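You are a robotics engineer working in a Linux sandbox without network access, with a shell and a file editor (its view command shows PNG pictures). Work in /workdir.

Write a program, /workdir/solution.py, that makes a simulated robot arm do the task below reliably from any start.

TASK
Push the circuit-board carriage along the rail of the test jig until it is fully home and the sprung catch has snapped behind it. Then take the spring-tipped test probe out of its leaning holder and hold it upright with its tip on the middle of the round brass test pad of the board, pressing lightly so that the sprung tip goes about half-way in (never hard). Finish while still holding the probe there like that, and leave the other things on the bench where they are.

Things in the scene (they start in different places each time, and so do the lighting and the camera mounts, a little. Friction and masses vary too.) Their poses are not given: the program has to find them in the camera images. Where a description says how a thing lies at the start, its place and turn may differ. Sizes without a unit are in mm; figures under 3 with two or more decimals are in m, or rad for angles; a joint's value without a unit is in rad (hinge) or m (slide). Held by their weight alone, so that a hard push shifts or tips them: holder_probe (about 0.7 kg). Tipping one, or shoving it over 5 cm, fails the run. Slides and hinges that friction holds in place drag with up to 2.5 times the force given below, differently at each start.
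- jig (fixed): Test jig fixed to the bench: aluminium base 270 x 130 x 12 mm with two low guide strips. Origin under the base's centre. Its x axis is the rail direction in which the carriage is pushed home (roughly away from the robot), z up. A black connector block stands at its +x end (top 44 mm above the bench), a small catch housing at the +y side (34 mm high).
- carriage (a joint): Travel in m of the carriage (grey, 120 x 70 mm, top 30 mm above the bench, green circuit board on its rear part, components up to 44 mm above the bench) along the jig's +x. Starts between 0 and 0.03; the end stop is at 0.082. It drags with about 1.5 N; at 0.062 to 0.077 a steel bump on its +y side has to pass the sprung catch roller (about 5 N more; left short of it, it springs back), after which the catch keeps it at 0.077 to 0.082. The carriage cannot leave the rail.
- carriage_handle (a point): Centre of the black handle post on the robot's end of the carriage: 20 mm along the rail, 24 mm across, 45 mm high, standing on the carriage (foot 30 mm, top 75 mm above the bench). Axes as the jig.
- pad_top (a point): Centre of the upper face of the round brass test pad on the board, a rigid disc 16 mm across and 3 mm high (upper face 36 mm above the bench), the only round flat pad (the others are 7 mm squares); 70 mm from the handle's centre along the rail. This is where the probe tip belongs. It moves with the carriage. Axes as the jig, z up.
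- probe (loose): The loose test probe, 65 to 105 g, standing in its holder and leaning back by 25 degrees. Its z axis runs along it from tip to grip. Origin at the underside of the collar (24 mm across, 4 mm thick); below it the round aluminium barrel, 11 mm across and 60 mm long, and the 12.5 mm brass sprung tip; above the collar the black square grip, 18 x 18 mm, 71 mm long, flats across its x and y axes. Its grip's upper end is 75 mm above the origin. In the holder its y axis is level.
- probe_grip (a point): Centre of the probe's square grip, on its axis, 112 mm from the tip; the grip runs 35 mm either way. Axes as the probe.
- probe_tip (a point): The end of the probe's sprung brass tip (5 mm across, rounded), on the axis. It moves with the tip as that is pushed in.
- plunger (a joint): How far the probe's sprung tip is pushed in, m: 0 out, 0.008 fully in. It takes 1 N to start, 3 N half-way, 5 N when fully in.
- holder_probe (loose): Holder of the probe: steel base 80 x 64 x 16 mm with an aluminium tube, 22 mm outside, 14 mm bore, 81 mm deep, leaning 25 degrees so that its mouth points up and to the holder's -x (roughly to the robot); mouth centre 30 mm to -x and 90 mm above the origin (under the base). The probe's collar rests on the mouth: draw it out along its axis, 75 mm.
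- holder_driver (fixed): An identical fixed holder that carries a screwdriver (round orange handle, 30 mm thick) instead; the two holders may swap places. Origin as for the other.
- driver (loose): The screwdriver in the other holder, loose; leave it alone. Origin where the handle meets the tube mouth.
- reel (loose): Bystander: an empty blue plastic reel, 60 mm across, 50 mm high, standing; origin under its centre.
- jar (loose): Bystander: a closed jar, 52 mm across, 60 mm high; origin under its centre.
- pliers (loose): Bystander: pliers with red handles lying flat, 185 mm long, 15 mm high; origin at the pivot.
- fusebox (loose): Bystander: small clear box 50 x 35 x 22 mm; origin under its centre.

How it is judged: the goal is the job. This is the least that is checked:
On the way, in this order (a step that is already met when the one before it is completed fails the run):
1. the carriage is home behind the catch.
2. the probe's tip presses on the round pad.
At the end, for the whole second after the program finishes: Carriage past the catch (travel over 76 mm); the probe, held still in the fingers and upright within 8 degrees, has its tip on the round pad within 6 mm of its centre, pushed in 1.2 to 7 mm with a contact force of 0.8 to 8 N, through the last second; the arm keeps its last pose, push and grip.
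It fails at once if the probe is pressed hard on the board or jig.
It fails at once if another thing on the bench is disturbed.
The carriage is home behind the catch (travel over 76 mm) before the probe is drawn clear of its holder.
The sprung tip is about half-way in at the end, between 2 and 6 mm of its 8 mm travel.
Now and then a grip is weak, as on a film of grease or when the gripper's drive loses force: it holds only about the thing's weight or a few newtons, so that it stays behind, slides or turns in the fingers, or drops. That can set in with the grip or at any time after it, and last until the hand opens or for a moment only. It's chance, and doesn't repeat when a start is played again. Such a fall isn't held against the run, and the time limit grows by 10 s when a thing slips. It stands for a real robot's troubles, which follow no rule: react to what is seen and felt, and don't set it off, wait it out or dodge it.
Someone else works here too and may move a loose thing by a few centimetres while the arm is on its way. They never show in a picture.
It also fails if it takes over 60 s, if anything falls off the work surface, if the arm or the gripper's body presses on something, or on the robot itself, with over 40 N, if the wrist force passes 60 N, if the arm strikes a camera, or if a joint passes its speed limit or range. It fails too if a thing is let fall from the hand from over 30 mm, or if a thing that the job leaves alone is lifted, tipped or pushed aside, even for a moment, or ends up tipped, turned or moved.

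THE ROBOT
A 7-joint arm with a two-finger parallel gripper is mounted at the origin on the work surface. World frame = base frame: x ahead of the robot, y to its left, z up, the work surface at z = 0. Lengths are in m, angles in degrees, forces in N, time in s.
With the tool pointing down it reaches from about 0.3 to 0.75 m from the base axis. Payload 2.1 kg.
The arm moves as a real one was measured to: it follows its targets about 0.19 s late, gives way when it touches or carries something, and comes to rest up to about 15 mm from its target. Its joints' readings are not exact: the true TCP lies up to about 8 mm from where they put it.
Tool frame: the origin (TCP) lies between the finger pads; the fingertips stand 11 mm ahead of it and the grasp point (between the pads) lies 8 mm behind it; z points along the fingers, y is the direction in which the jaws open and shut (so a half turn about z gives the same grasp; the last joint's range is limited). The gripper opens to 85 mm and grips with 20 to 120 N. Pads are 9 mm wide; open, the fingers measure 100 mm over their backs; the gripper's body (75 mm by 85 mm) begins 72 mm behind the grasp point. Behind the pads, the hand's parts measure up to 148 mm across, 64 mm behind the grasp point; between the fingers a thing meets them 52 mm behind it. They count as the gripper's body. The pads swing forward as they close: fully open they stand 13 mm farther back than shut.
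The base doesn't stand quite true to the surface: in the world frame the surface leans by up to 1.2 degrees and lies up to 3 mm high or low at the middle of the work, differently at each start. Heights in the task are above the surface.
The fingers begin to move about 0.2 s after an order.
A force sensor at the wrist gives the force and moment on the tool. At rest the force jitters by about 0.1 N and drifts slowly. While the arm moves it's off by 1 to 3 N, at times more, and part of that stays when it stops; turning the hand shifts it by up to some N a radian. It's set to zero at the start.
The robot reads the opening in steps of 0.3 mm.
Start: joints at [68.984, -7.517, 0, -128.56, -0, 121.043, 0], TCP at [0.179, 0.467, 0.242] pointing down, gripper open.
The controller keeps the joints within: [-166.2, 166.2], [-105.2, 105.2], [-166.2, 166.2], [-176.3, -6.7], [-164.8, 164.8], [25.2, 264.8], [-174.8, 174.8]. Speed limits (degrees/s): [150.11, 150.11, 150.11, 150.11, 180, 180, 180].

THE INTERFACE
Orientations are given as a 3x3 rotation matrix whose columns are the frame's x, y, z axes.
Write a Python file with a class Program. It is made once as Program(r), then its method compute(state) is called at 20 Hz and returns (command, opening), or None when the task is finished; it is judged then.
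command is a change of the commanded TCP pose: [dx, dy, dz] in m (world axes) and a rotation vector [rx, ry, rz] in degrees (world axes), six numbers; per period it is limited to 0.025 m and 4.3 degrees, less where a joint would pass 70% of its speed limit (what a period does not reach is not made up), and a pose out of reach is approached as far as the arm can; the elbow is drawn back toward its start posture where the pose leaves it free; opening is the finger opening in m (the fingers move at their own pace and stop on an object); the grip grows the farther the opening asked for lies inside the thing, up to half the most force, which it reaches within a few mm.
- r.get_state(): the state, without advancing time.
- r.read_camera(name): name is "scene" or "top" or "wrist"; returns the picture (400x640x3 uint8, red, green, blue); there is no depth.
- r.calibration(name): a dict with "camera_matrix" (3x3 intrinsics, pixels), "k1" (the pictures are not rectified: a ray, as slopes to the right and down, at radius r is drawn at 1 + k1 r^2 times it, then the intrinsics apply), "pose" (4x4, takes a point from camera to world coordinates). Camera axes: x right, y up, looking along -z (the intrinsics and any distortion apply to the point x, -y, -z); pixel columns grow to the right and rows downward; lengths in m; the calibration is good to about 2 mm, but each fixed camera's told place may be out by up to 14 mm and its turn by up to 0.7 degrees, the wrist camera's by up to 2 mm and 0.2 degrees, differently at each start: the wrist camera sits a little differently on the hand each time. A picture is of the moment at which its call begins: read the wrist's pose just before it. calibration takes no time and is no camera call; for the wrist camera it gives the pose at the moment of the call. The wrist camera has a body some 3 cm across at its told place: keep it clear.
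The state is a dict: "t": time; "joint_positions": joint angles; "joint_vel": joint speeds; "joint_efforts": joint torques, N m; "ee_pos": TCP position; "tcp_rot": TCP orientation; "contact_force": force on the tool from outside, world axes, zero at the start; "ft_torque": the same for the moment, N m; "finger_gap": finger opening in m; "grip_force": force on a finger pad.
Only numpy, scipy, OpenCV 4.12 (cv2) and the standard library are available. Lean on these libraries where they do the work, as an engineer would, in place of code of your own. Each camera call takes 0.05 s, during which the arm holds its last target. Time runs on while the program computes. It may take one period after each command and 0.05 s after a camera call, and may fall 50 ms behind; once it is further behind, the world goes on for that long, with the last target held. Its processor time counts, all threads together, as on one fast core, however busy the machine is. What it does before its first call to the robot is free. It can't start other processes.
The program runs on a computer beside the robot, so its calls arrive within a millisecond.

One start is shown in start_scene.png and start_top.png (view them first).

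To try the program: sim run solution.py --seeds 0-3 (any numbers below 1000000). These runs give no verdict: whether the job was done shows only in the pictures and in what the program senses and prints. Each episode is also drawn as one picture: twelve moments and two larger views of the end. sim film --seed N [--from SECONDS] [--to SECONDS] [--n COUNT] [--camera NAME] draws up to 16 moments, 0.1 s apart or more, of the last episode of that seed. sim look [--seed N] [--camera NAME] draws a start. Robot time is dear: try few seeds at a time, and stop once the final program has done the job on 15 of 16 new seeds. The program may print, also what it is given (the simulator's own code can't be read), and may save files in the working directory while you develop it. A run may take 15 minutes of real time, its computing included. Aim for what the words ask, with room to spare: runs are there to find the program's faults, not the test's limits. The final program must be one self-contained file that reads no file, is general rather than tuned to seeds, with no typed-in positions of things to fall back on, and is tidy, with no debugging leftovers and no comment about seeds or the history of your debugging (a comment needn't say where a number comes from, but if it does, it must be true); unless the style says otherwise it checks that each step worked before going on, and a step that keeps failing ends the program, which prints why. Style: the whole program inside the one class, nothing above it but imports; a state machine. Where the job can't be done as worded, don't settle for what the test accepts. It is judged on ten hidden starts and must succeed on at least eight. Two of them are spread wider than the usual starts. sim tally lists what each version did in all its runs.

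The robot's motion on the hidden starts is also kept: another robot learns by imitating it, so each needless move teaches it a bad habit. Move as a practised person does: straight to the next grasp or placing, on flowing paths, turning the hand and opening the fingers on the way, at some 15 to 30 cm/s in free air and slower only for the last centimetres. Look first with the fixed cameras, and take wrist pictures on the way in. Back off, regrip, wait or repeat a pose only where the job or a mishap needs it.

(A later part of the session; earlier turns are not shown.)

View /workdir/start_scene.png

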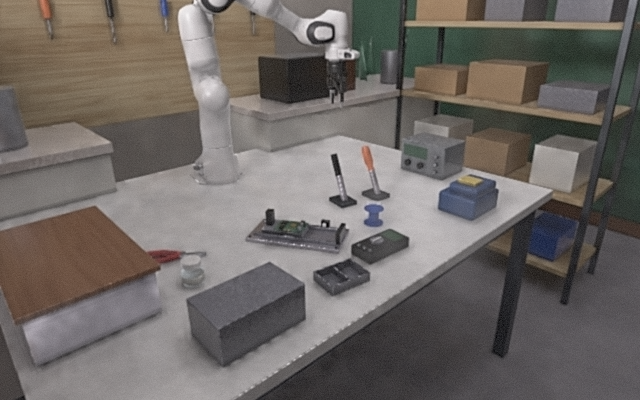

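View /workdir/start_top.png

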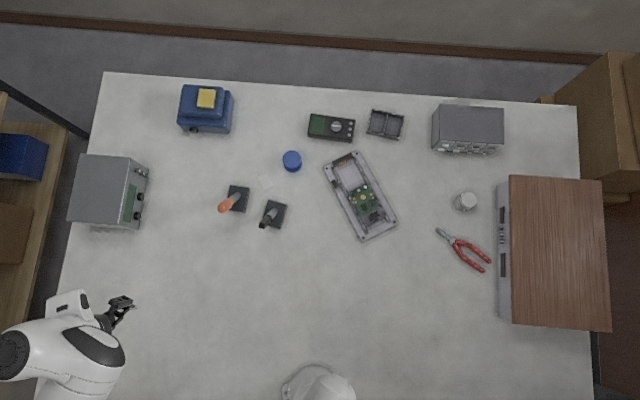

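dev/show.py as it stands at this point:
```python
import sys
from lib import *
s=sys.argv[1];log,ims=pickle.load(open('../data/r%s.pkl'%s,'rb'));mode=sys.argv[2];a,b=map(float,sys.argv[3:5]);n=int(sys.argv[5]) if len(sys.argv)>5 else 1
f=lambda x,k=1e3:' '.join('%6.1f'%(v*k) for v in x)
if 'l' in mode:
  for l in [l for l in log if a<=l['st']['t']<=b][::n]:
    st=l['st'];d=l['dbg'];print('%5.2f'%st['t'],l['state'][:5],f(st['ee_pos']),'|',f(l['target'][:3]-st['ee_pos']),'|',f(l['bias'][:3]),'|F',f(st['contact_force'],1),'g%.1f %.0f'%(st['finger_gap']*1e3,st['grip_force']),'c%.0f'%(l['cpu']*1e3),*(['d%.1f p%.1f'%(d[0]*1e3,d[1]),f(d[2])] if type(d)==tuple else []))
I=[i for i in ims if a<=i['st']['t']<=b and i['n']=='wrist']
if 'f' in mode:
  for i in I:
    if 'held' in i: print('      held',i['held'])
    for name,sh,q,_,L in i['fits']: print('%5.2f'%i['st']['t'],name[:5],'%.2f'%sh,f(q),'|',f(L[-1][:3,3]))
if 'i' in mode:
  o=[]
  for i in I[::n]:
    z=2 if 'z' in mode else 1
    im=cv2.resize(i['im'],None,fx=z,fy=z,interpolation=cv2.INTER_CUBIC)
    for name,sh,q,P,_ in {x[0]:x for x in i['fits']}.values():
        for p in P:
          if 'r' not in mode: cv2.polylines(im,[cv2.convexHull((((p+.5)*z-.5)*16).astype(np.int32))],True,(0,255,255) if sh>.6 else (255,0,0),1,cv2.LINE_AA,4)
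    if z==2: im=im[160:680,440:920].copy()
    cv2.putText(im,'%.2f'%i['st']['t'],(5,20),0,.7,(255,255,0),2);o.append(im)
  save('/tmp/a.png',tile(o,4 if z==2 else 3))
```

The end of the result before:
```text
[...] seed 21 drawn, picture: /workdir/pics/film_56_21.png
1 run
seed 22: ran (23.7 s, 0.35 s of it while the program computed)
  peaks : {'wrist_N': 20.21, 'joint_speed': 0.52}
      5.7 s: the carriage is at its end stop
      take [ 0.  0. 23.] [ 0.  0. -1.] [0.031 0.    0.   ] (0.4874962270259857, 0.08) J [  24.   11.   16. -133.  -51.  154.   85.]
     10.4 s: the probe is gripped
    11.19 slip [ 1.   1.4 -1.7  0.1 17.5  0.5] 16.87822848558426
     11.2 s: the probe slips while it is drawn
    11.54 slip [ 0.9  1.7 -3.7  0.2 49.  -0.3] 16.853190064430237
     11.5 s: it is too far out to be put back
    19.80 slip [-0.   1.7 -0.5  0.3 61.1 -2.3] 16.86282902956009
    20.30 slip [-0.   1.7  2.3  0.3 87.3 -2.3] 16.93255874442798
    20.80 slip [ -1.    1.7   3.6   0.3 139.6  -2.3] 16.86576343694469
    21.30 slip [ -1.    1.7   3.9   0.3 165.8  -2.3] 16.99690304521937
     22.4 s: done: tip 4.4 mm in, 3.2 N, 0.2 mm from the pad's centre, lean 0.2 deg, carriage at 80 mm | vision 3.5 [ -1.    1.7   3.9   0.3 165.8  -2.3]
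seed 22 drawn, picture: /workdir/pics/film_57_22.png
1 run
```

```bash
cd /workdir/dev; cp ../data/r22.pkl ../data/sl/n22.pkl; cp ../data/r21.pkl ../data/sl/c21.pkl; python3 show.py 22 l 10.2 23 4; python3 show.py 22 f 11 23 | grep held | cut -c1-110| sed 's/array//' | awk 'NR%2'; python3 show.py 22 iz 15.5 23 3; cd ..; sim film --seed 22 --from 19 --to 23.7 --n 4 --camera scene
```

View /tmp/a.png

View /workdir/pics/part_2_22.png

```text
10.24 grasp  467.9  357.0  109.9 |    0.8   -0.6   -0.2 |   -3.1    5.6  -12.2 |F    0.0    0.6   -0.3 g25.2 0 c0
10.49 carry  469.0  357.2  110.1 |   -3.1   -0.7    5.8 |   -3.1    5.2  -12.3 |F   -1.1   -0.5    2.4 g16.6 59 c0
10.74 carry  465.8  357.7  117.8 |  -11.6   -0.6   22.7 |   -3.3    4.7  -12.4 |F    0.1   -0.7   -1.0 g17.6 17 c1
10.99 carry  454.6  358.5  144.7 |  -12.0   -0.8   20.7 |   -3.9    4.3  -12.7 |F   -0.1   -0.4   -1.4 g17.6 17 c0
11.24 resea  440.8  359.4  172.1 |   -5.2   -1.3    8.2 |   -4.5    3.8  -12.8 |F    0.3    0.1   -0.1 g17.6 17 c0
11.44 resea  434.1  359.8  186.8 |    1.5   -1.8   -6.5 |   -4.2    3.0  -14.8 |F   -0.3    0.3   -0.4 g17.6 17 c0
11.75 carry  433.9  352.5  182.1 |   -4.3    3.9   14.5 |   -2.9    5.7  -16.6 |F    0.4   -0.4   -1.4 g17.6 17 c33
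12.00 carry  428.3  357.2  193.2 |    0.0  -18.6   27.0 |   -2.1    6.0  -16.2 |F   -0.7    0.6   -2.5 g17.6 17 c29
12.25 carry  431.1  340.4  222.9 |   12.7  -39.4    3.6 |   -2.5    5.6  -16.9 |F   -1.2    0.9   -1.7 g17.6 17 c28
12.50 carry  445.7  300.4  229.0 |   21.4  -48.3   -2.3 |   -2.8    5.4  -17.4 |F   -2.0    1.5   -0.3 g17.6 17 c28
12.75 carry  469.8  250.7  225.4 |   23.6  -53.5    1.5 |   -3.0    5.3  -17.3 |F   -1.0    0.7   -0.9 g17.6 17 c31
13.00 carry  495.7  194.8  227.1 |   25.3  -55.4   -0.0 |   -3.2    5.3  -17.3 |F   -1.5    1.1   -1.2 g17.6 17 c29
13.25 carry  522.5  137.1  227.3 |   26.5  -56.3    0.0 |   -3.2    5.3  -17.3 |F   -0.2    0.8   -1.6 g17.6 17 c39
13.50 carry  550.0   78.6  226.7 |   28.3  -59.6    1.4 |   -3.2    5.3  -17.3 |F   -1.1    0.8   -1.3 g17.6 17 c38
13.75 carry  578.7   17.4  227.2 |   26.8  -56.9    1.5 |   -3.2    5.3  -17.2 |F   -1.0    2.4   -1.3 g17.6 17 c35
14.00 carry  605.6  -41.8  227.4 |   24.4  -52.1    2.0 |   -3.2    5.4  -17.1 |F   -0.1    1.0   -1.0 g17.6 17 c35
14.25 carry  629.6  -95.5  227.8 |   20.6  -43.9   -5.1 |   -3.1    5.4  -16.9 |F   -2.4    2.2   -0.7 g17.6 17 c32
14.50 carry  649.6 -142.9  221.0 |    3.4   -5.0  -24.5 |   -2.8    6.0  -17.1 |F    1.4    0.4    0.7 g17.6 17 c35
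14.75 carry  650.8 -151.8  190.3 |    1.1    4.1  -16.2 |   -2.1    7.2  -17.0 |F   -0.6   -0.2   -1.4 g17.6 17 c36
15.00 carry  651.0 -143.9  167.4 |    0.6   -3.5   -6.1 |   -1.7    6.0  -15.6 |F    0.1    1.6   -1.3 g17.6 17 c33
15.25 carry  650.9 -146.5  158.9 |    0.8   -0.8   -4.3 |   -1.3    5.1  -15.0 |F    0.1   -0.1   -0.4 g17.6 17 c31
15.50 press  651.7 -144.7  153.3 |    0.1   -2.3   -2.3 |   -1.2    3.9  -14.8 |F   -0.2    0.2   -0.7 g17.6 17 c37
15.75 press  652.2 -144.9  150.2 |   -0.3   -2.2   -1.6 |   -1.4    2.4  -14.6 |F   -0.3    0.1   -0.6 g17.6 17 c32
16.00 press  652.1 -146.1  148.7 |   -0.2   -1.0   -2.4 |   -1.5    1.7  -14.6 |F   -0.3   -0.2   -0.8 g17.6 17 c32
16.25 press  652.0 -146.3  146.1 |   -0.1   -0.8   -2.3 |   -1.6    1.2  -14.5 |F   -0.1   -0.3   -0.8 g17.6 17 c29
16.50 press  652.0 -146.9  143.7 |    0.0   -0.2   -2.3 |   -1.6    1.0  -14.5 |F   -0.4   -0.0   -0.7 g17.6 17 c31
16.75 press  652.0 -146.9  141.4 |    0.0   -0.2   -2.3 |   -1.6    0.8  -14.5 |F   -0.6    0.4   -0.1 g17.6 17 c32
17.00 press  652.0 -147.1  139.0 |    0.1   -0.0   -2.4 |   -1.6    0.8  -14.5 |F   -0.7   -0.3   -0.9 g17.6 17 c31
17.25 press  652.1 -147.1  136.7 |    0.1   -0.1   -2.4 |   -1.6    0.8  -14.5 |F   -0.6   -0.0   -0.4 g17.6 17 c30
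17.50 press  652.2 -147.1  134.0 |    0.1   -0.0   -2.1 |   -1.6    0.8  -14.5 |F   -0.3    0.1   -0.0 g17.6 17 c29
17.75 press  652.8 -147.3  132.8 |   -0.6    0.1   -2.6 |   -2.0    0.8  -14.8 |F   -0.1   -0.2    1.0 g17.6 17 c22
18.00 press  652.9 -147.3  131.2 |   -0.7    0.1   -1.0 |   -2.3    0.9  -15.3 |F   -0.3    0.3    1.3 g17.6 17 c26
18.25 press  652.9 -147.3  131.0 |   -0.6    0.1   -0.8 |   -2.7    1.0  -15.8 |F   -0.2    0.1    1.5 g17.6 17 c26
18.50 press  652.8 -147.3  130.8 |   -0.5    0.1   -1.1 |   -3.1    1.0  -16.2 |F    0.0    0.1    1.7 g17.6 17 c28
18.75 press  652.5 -147.2  130.1 |   -0.2    0.0   -0.5 |   -3.3    1.1  -16.4 |F    0.2    0.2    1.5 g17.6 17 c24
19.00 press  652.4 -147.2  129.9 |   -0.1    0.0   -0.3 |   -3.4    1.1  -16.6 |F   -0.1    0.2    1.5 g17.6 17 c27
19.25 press  652.3 -147.2  129.8 |   -0.1    0.0   -0.6 |   -3.4    1.1  -16.7 |F   -0.3    0.2    1.3 g17.6 17 c23
19.50 press  652.2 -147.2  129.5 |    0.0   -0.0   -0.8 |   -3.4    1.1  -16.9 |F   -0.1    0.1    1.5 g17.6 17 c27
19.75 press  651.9 -147.1  128.8 |    0.3   -0.1   -0.4 |   -3.2    1.1  -16.9 |F   -0.3    0.4    1.5 g17.6 17 c40
20.00 press  652.9 -147.3  128.4 |    0.1    0.0   -2.4 |   -3.3    1.1  -17.0 |F   -0.7   -0.4    1.3 g17.6 17 c25
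20.25 press  653.1 -147.3  126.2 |   -0.0   -0.1   -1.1 |   -3.4    1.1  -17.0 |F   -0.4   -0.0    1.8 g17.6 17 c42
20.50 press  654.0 -147.5  125.4 |   -0.7    0.2   -2.7 |   -3.9    1.2  -17.2 |F    0.4    0.4    2.2 g17.6 17 c26
20.75 press  655.7 -147.7  122.2 |   -2.5    0.3    0.8 |   -5.5    1.4  -17.0 |F   -0.5    0.6    3.1 g17.6 17 c43
21.00 press  656.2 -148.0  123.4 |   -1.6    0.3   -1.0 |   -7.0    1.7  -17.2 |F    0.1    0.3    3.0 g17.6 17 c29
21.25 press  655.9 -147.7  122.5 |   -1.3   -0.0    0.4 |   -7.9    1.7  -17.4 |F   -0.3    0.4    3.1 g17.6 17 c43
21.50 press  654.8 -147.4  123.9 |    0.0   -0.3   -0.8 |   -8.0    1.6  -17.8 |F    0.4    0.0    2.9 g17.6 17 c27
21.75 press  654.1 -147.2  122.6 |    0.7   -0.5    1.1 |   -7.9    1.3  -17.8 |F    0.0    0.3    3.3 g17.6 17 c28
22.00 press  654.5 -147.4  124.0 |    0.3   -0.3    0.1 |   -7.7    1.1  -17.9 |F    0.1    0.5    2.5 g17.6 17 c29
22.25 press  654.5 -147.5  123.9 |    0.4   -0.3    0.3 |   -7.5    1.0  -17.8 |F    0.0    0.4    2.5 g17.6 17 c29
      held (True, None, ([ 0.001 ,  0.0014, -0.0017,  0.0001,  0.0175,  0.0005]))
      held (False, None, ([ 0.0009,  0.0017, -0.0037,  0.0004,  0.0498, -0.0012]))
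      held (False, None, ([ 0.0009,  0.0017, -0.0037,  0.0004,  0.0498, -0.0012]))
      held (False, None, ([ 0.0009,  0.0017, -0.0037,  0.0004,  0.0498, -0.0012]))
      held (False, None, ([ 0.0009,  0.0017, -0.0037,  0.0004,  0.0498, -0.0012]))
      held (False, None, ([ 0.0009,  0.0017, -0.0037,  0.0004,  0.0498, -0.0012]))
      held (False, None, ([ 0.0008,  0.0017, -0.0037,  0.0003,  0.053 , -0.0023]))
      held (False, None, ([ 0.0008,  0.0017, -0.0037,  0.0003,  0.053 , -0.0023]))
      held (False, None, ([ 0.0008,  0.0017, -0.0037,  0.0003,  0.053 , -0.0023]))
      held (False, None, ([ 0.0008,  0.0017, -0.0037,  0.0003,  0.053 , -0.0023]))
      held (False, None, ([ 0.0008,  0.0017, -0.0037,  0.0003,  0.053 , -0.0023]))
      held (False, None, ([ 0.0008,  0.0017, -0.0037,  0.0003,  0.053 , -0.0023]))
      held (False, None, ([ 0.0008,  0.0017, -0.0037,  0.0003,  0.053 , -0.0023]))
      held (False, None, ([ 0.0008,  0.0017, -0.0037,  0.0003,  0.053 , -0.0023]))
      held (False, None, ([ 0.0008,  0.0017, -0.0037,  0.0003,  0.053 , -0.0023]))
      held (False, None, ([ 0.0008,  0.0017, -0.0037,  0.0003,  0.053 , -0.0023]))
      held (False, None, ([ 0.0008,  0.0017, -0.0037,  0.0003,  0.053 , -0.0023]))
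      held (True, None, ([-0.    ,  0.0017, -0.0005,  0.0003,  0.0611, -0.0023]))
      held (True, None, ([-0.    ,  0.0017,  0.0023,  0.0003,  0.0873, -0.0023]))
      held (True, None, ([-0.001 ,  0.0017,  0.0036,  0.0003,  0.1396, -0.0023]))
      held (True, None, ([-0.001 ,  0.0017,  0.0039,  0.0003,  0.1658, -0.0023]))
      held (False, None, ([-0.001 ,  0.0017,  0.0039,  0.0003,  0.1658, -0.0023]))
      held (False, None, ([-0.001 ,  0.0017,  0.0039,  0.0003,  0.1658, -0.0023]))
picture: /workdir/pics/part_2_22.png
```

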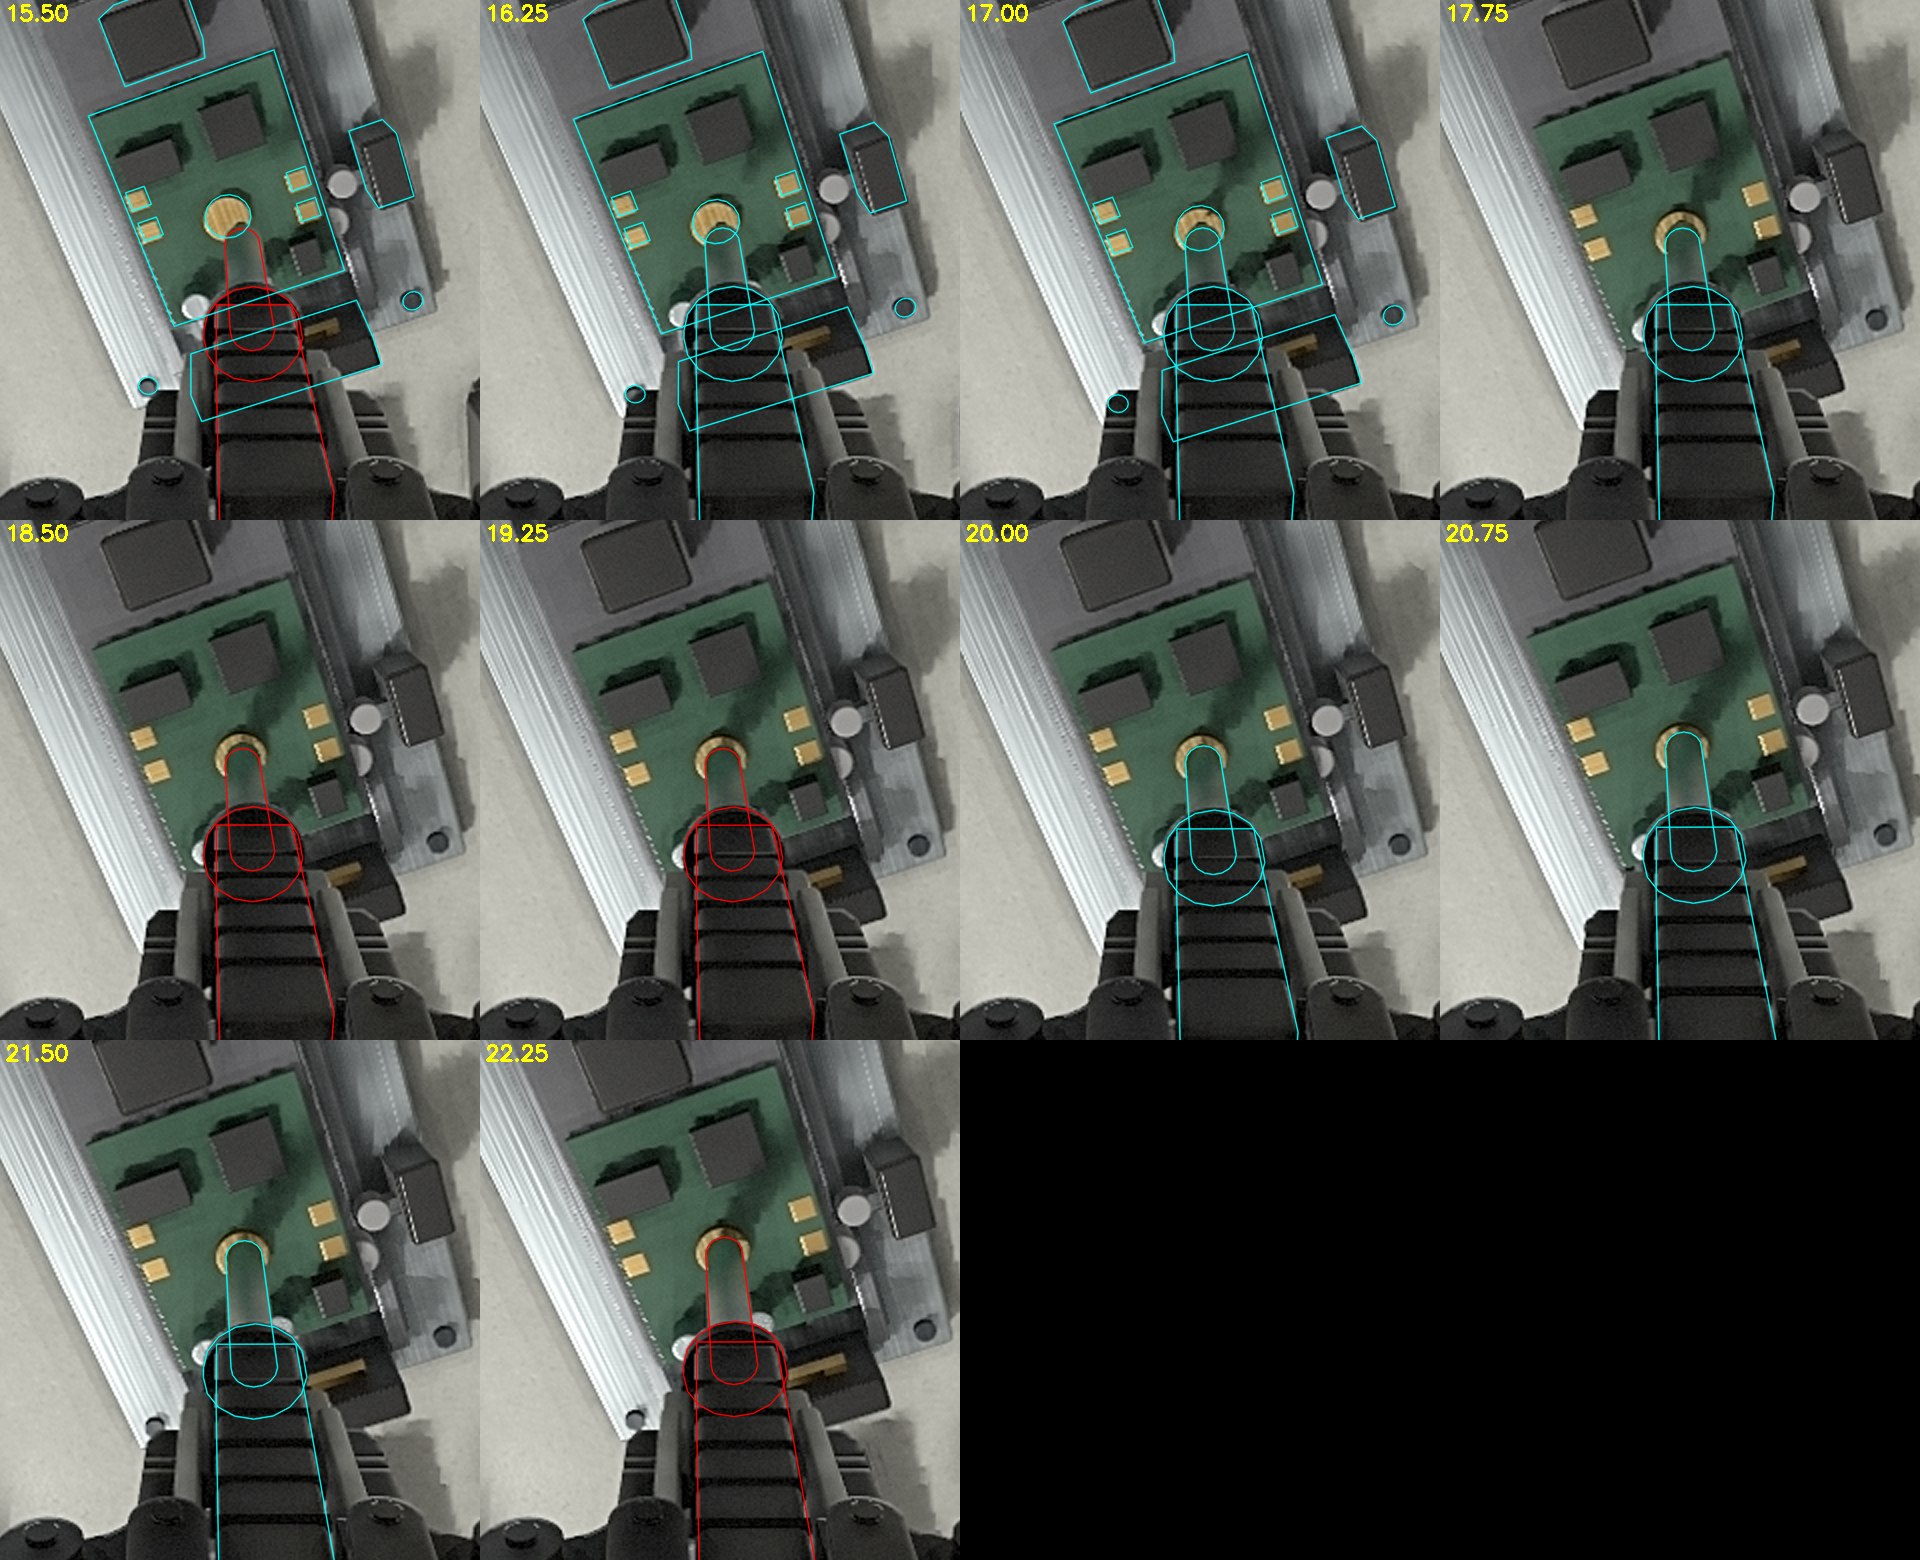

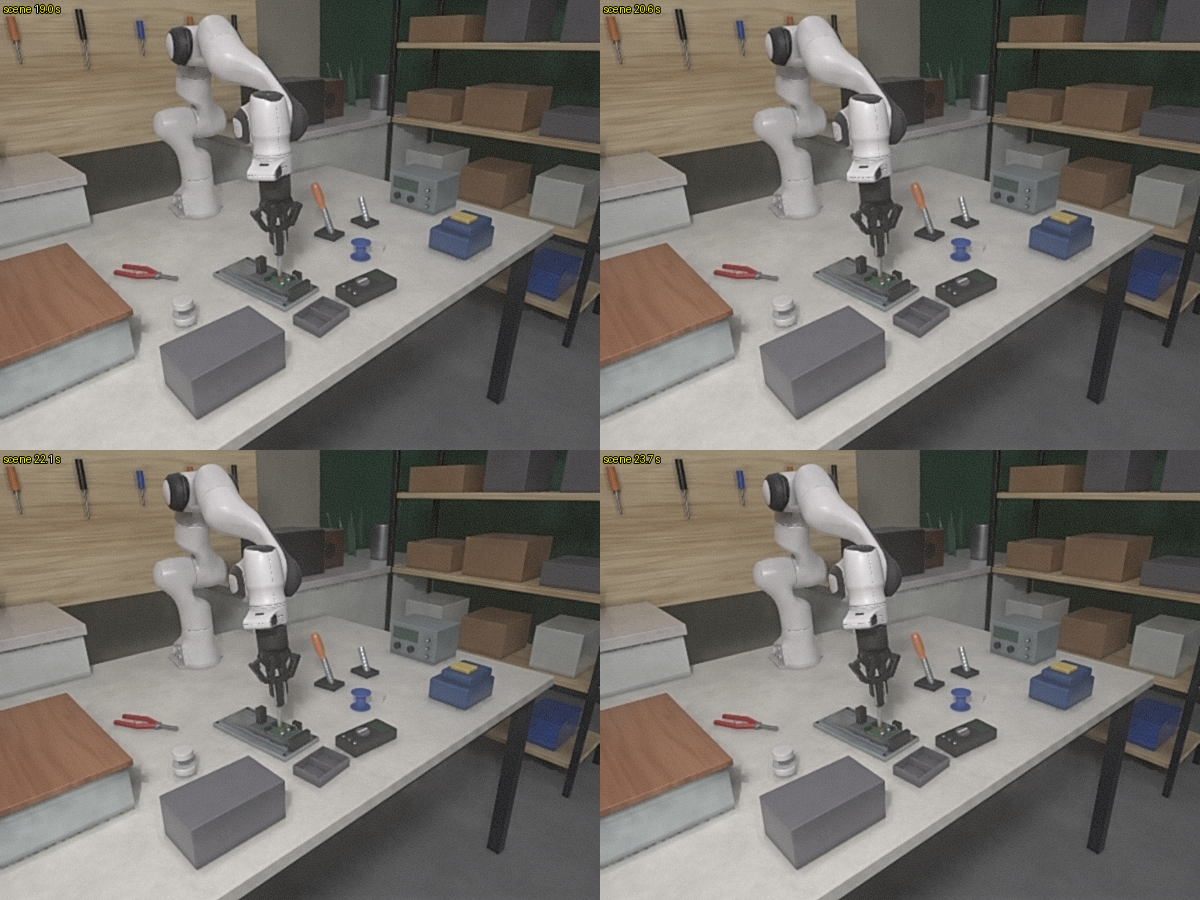

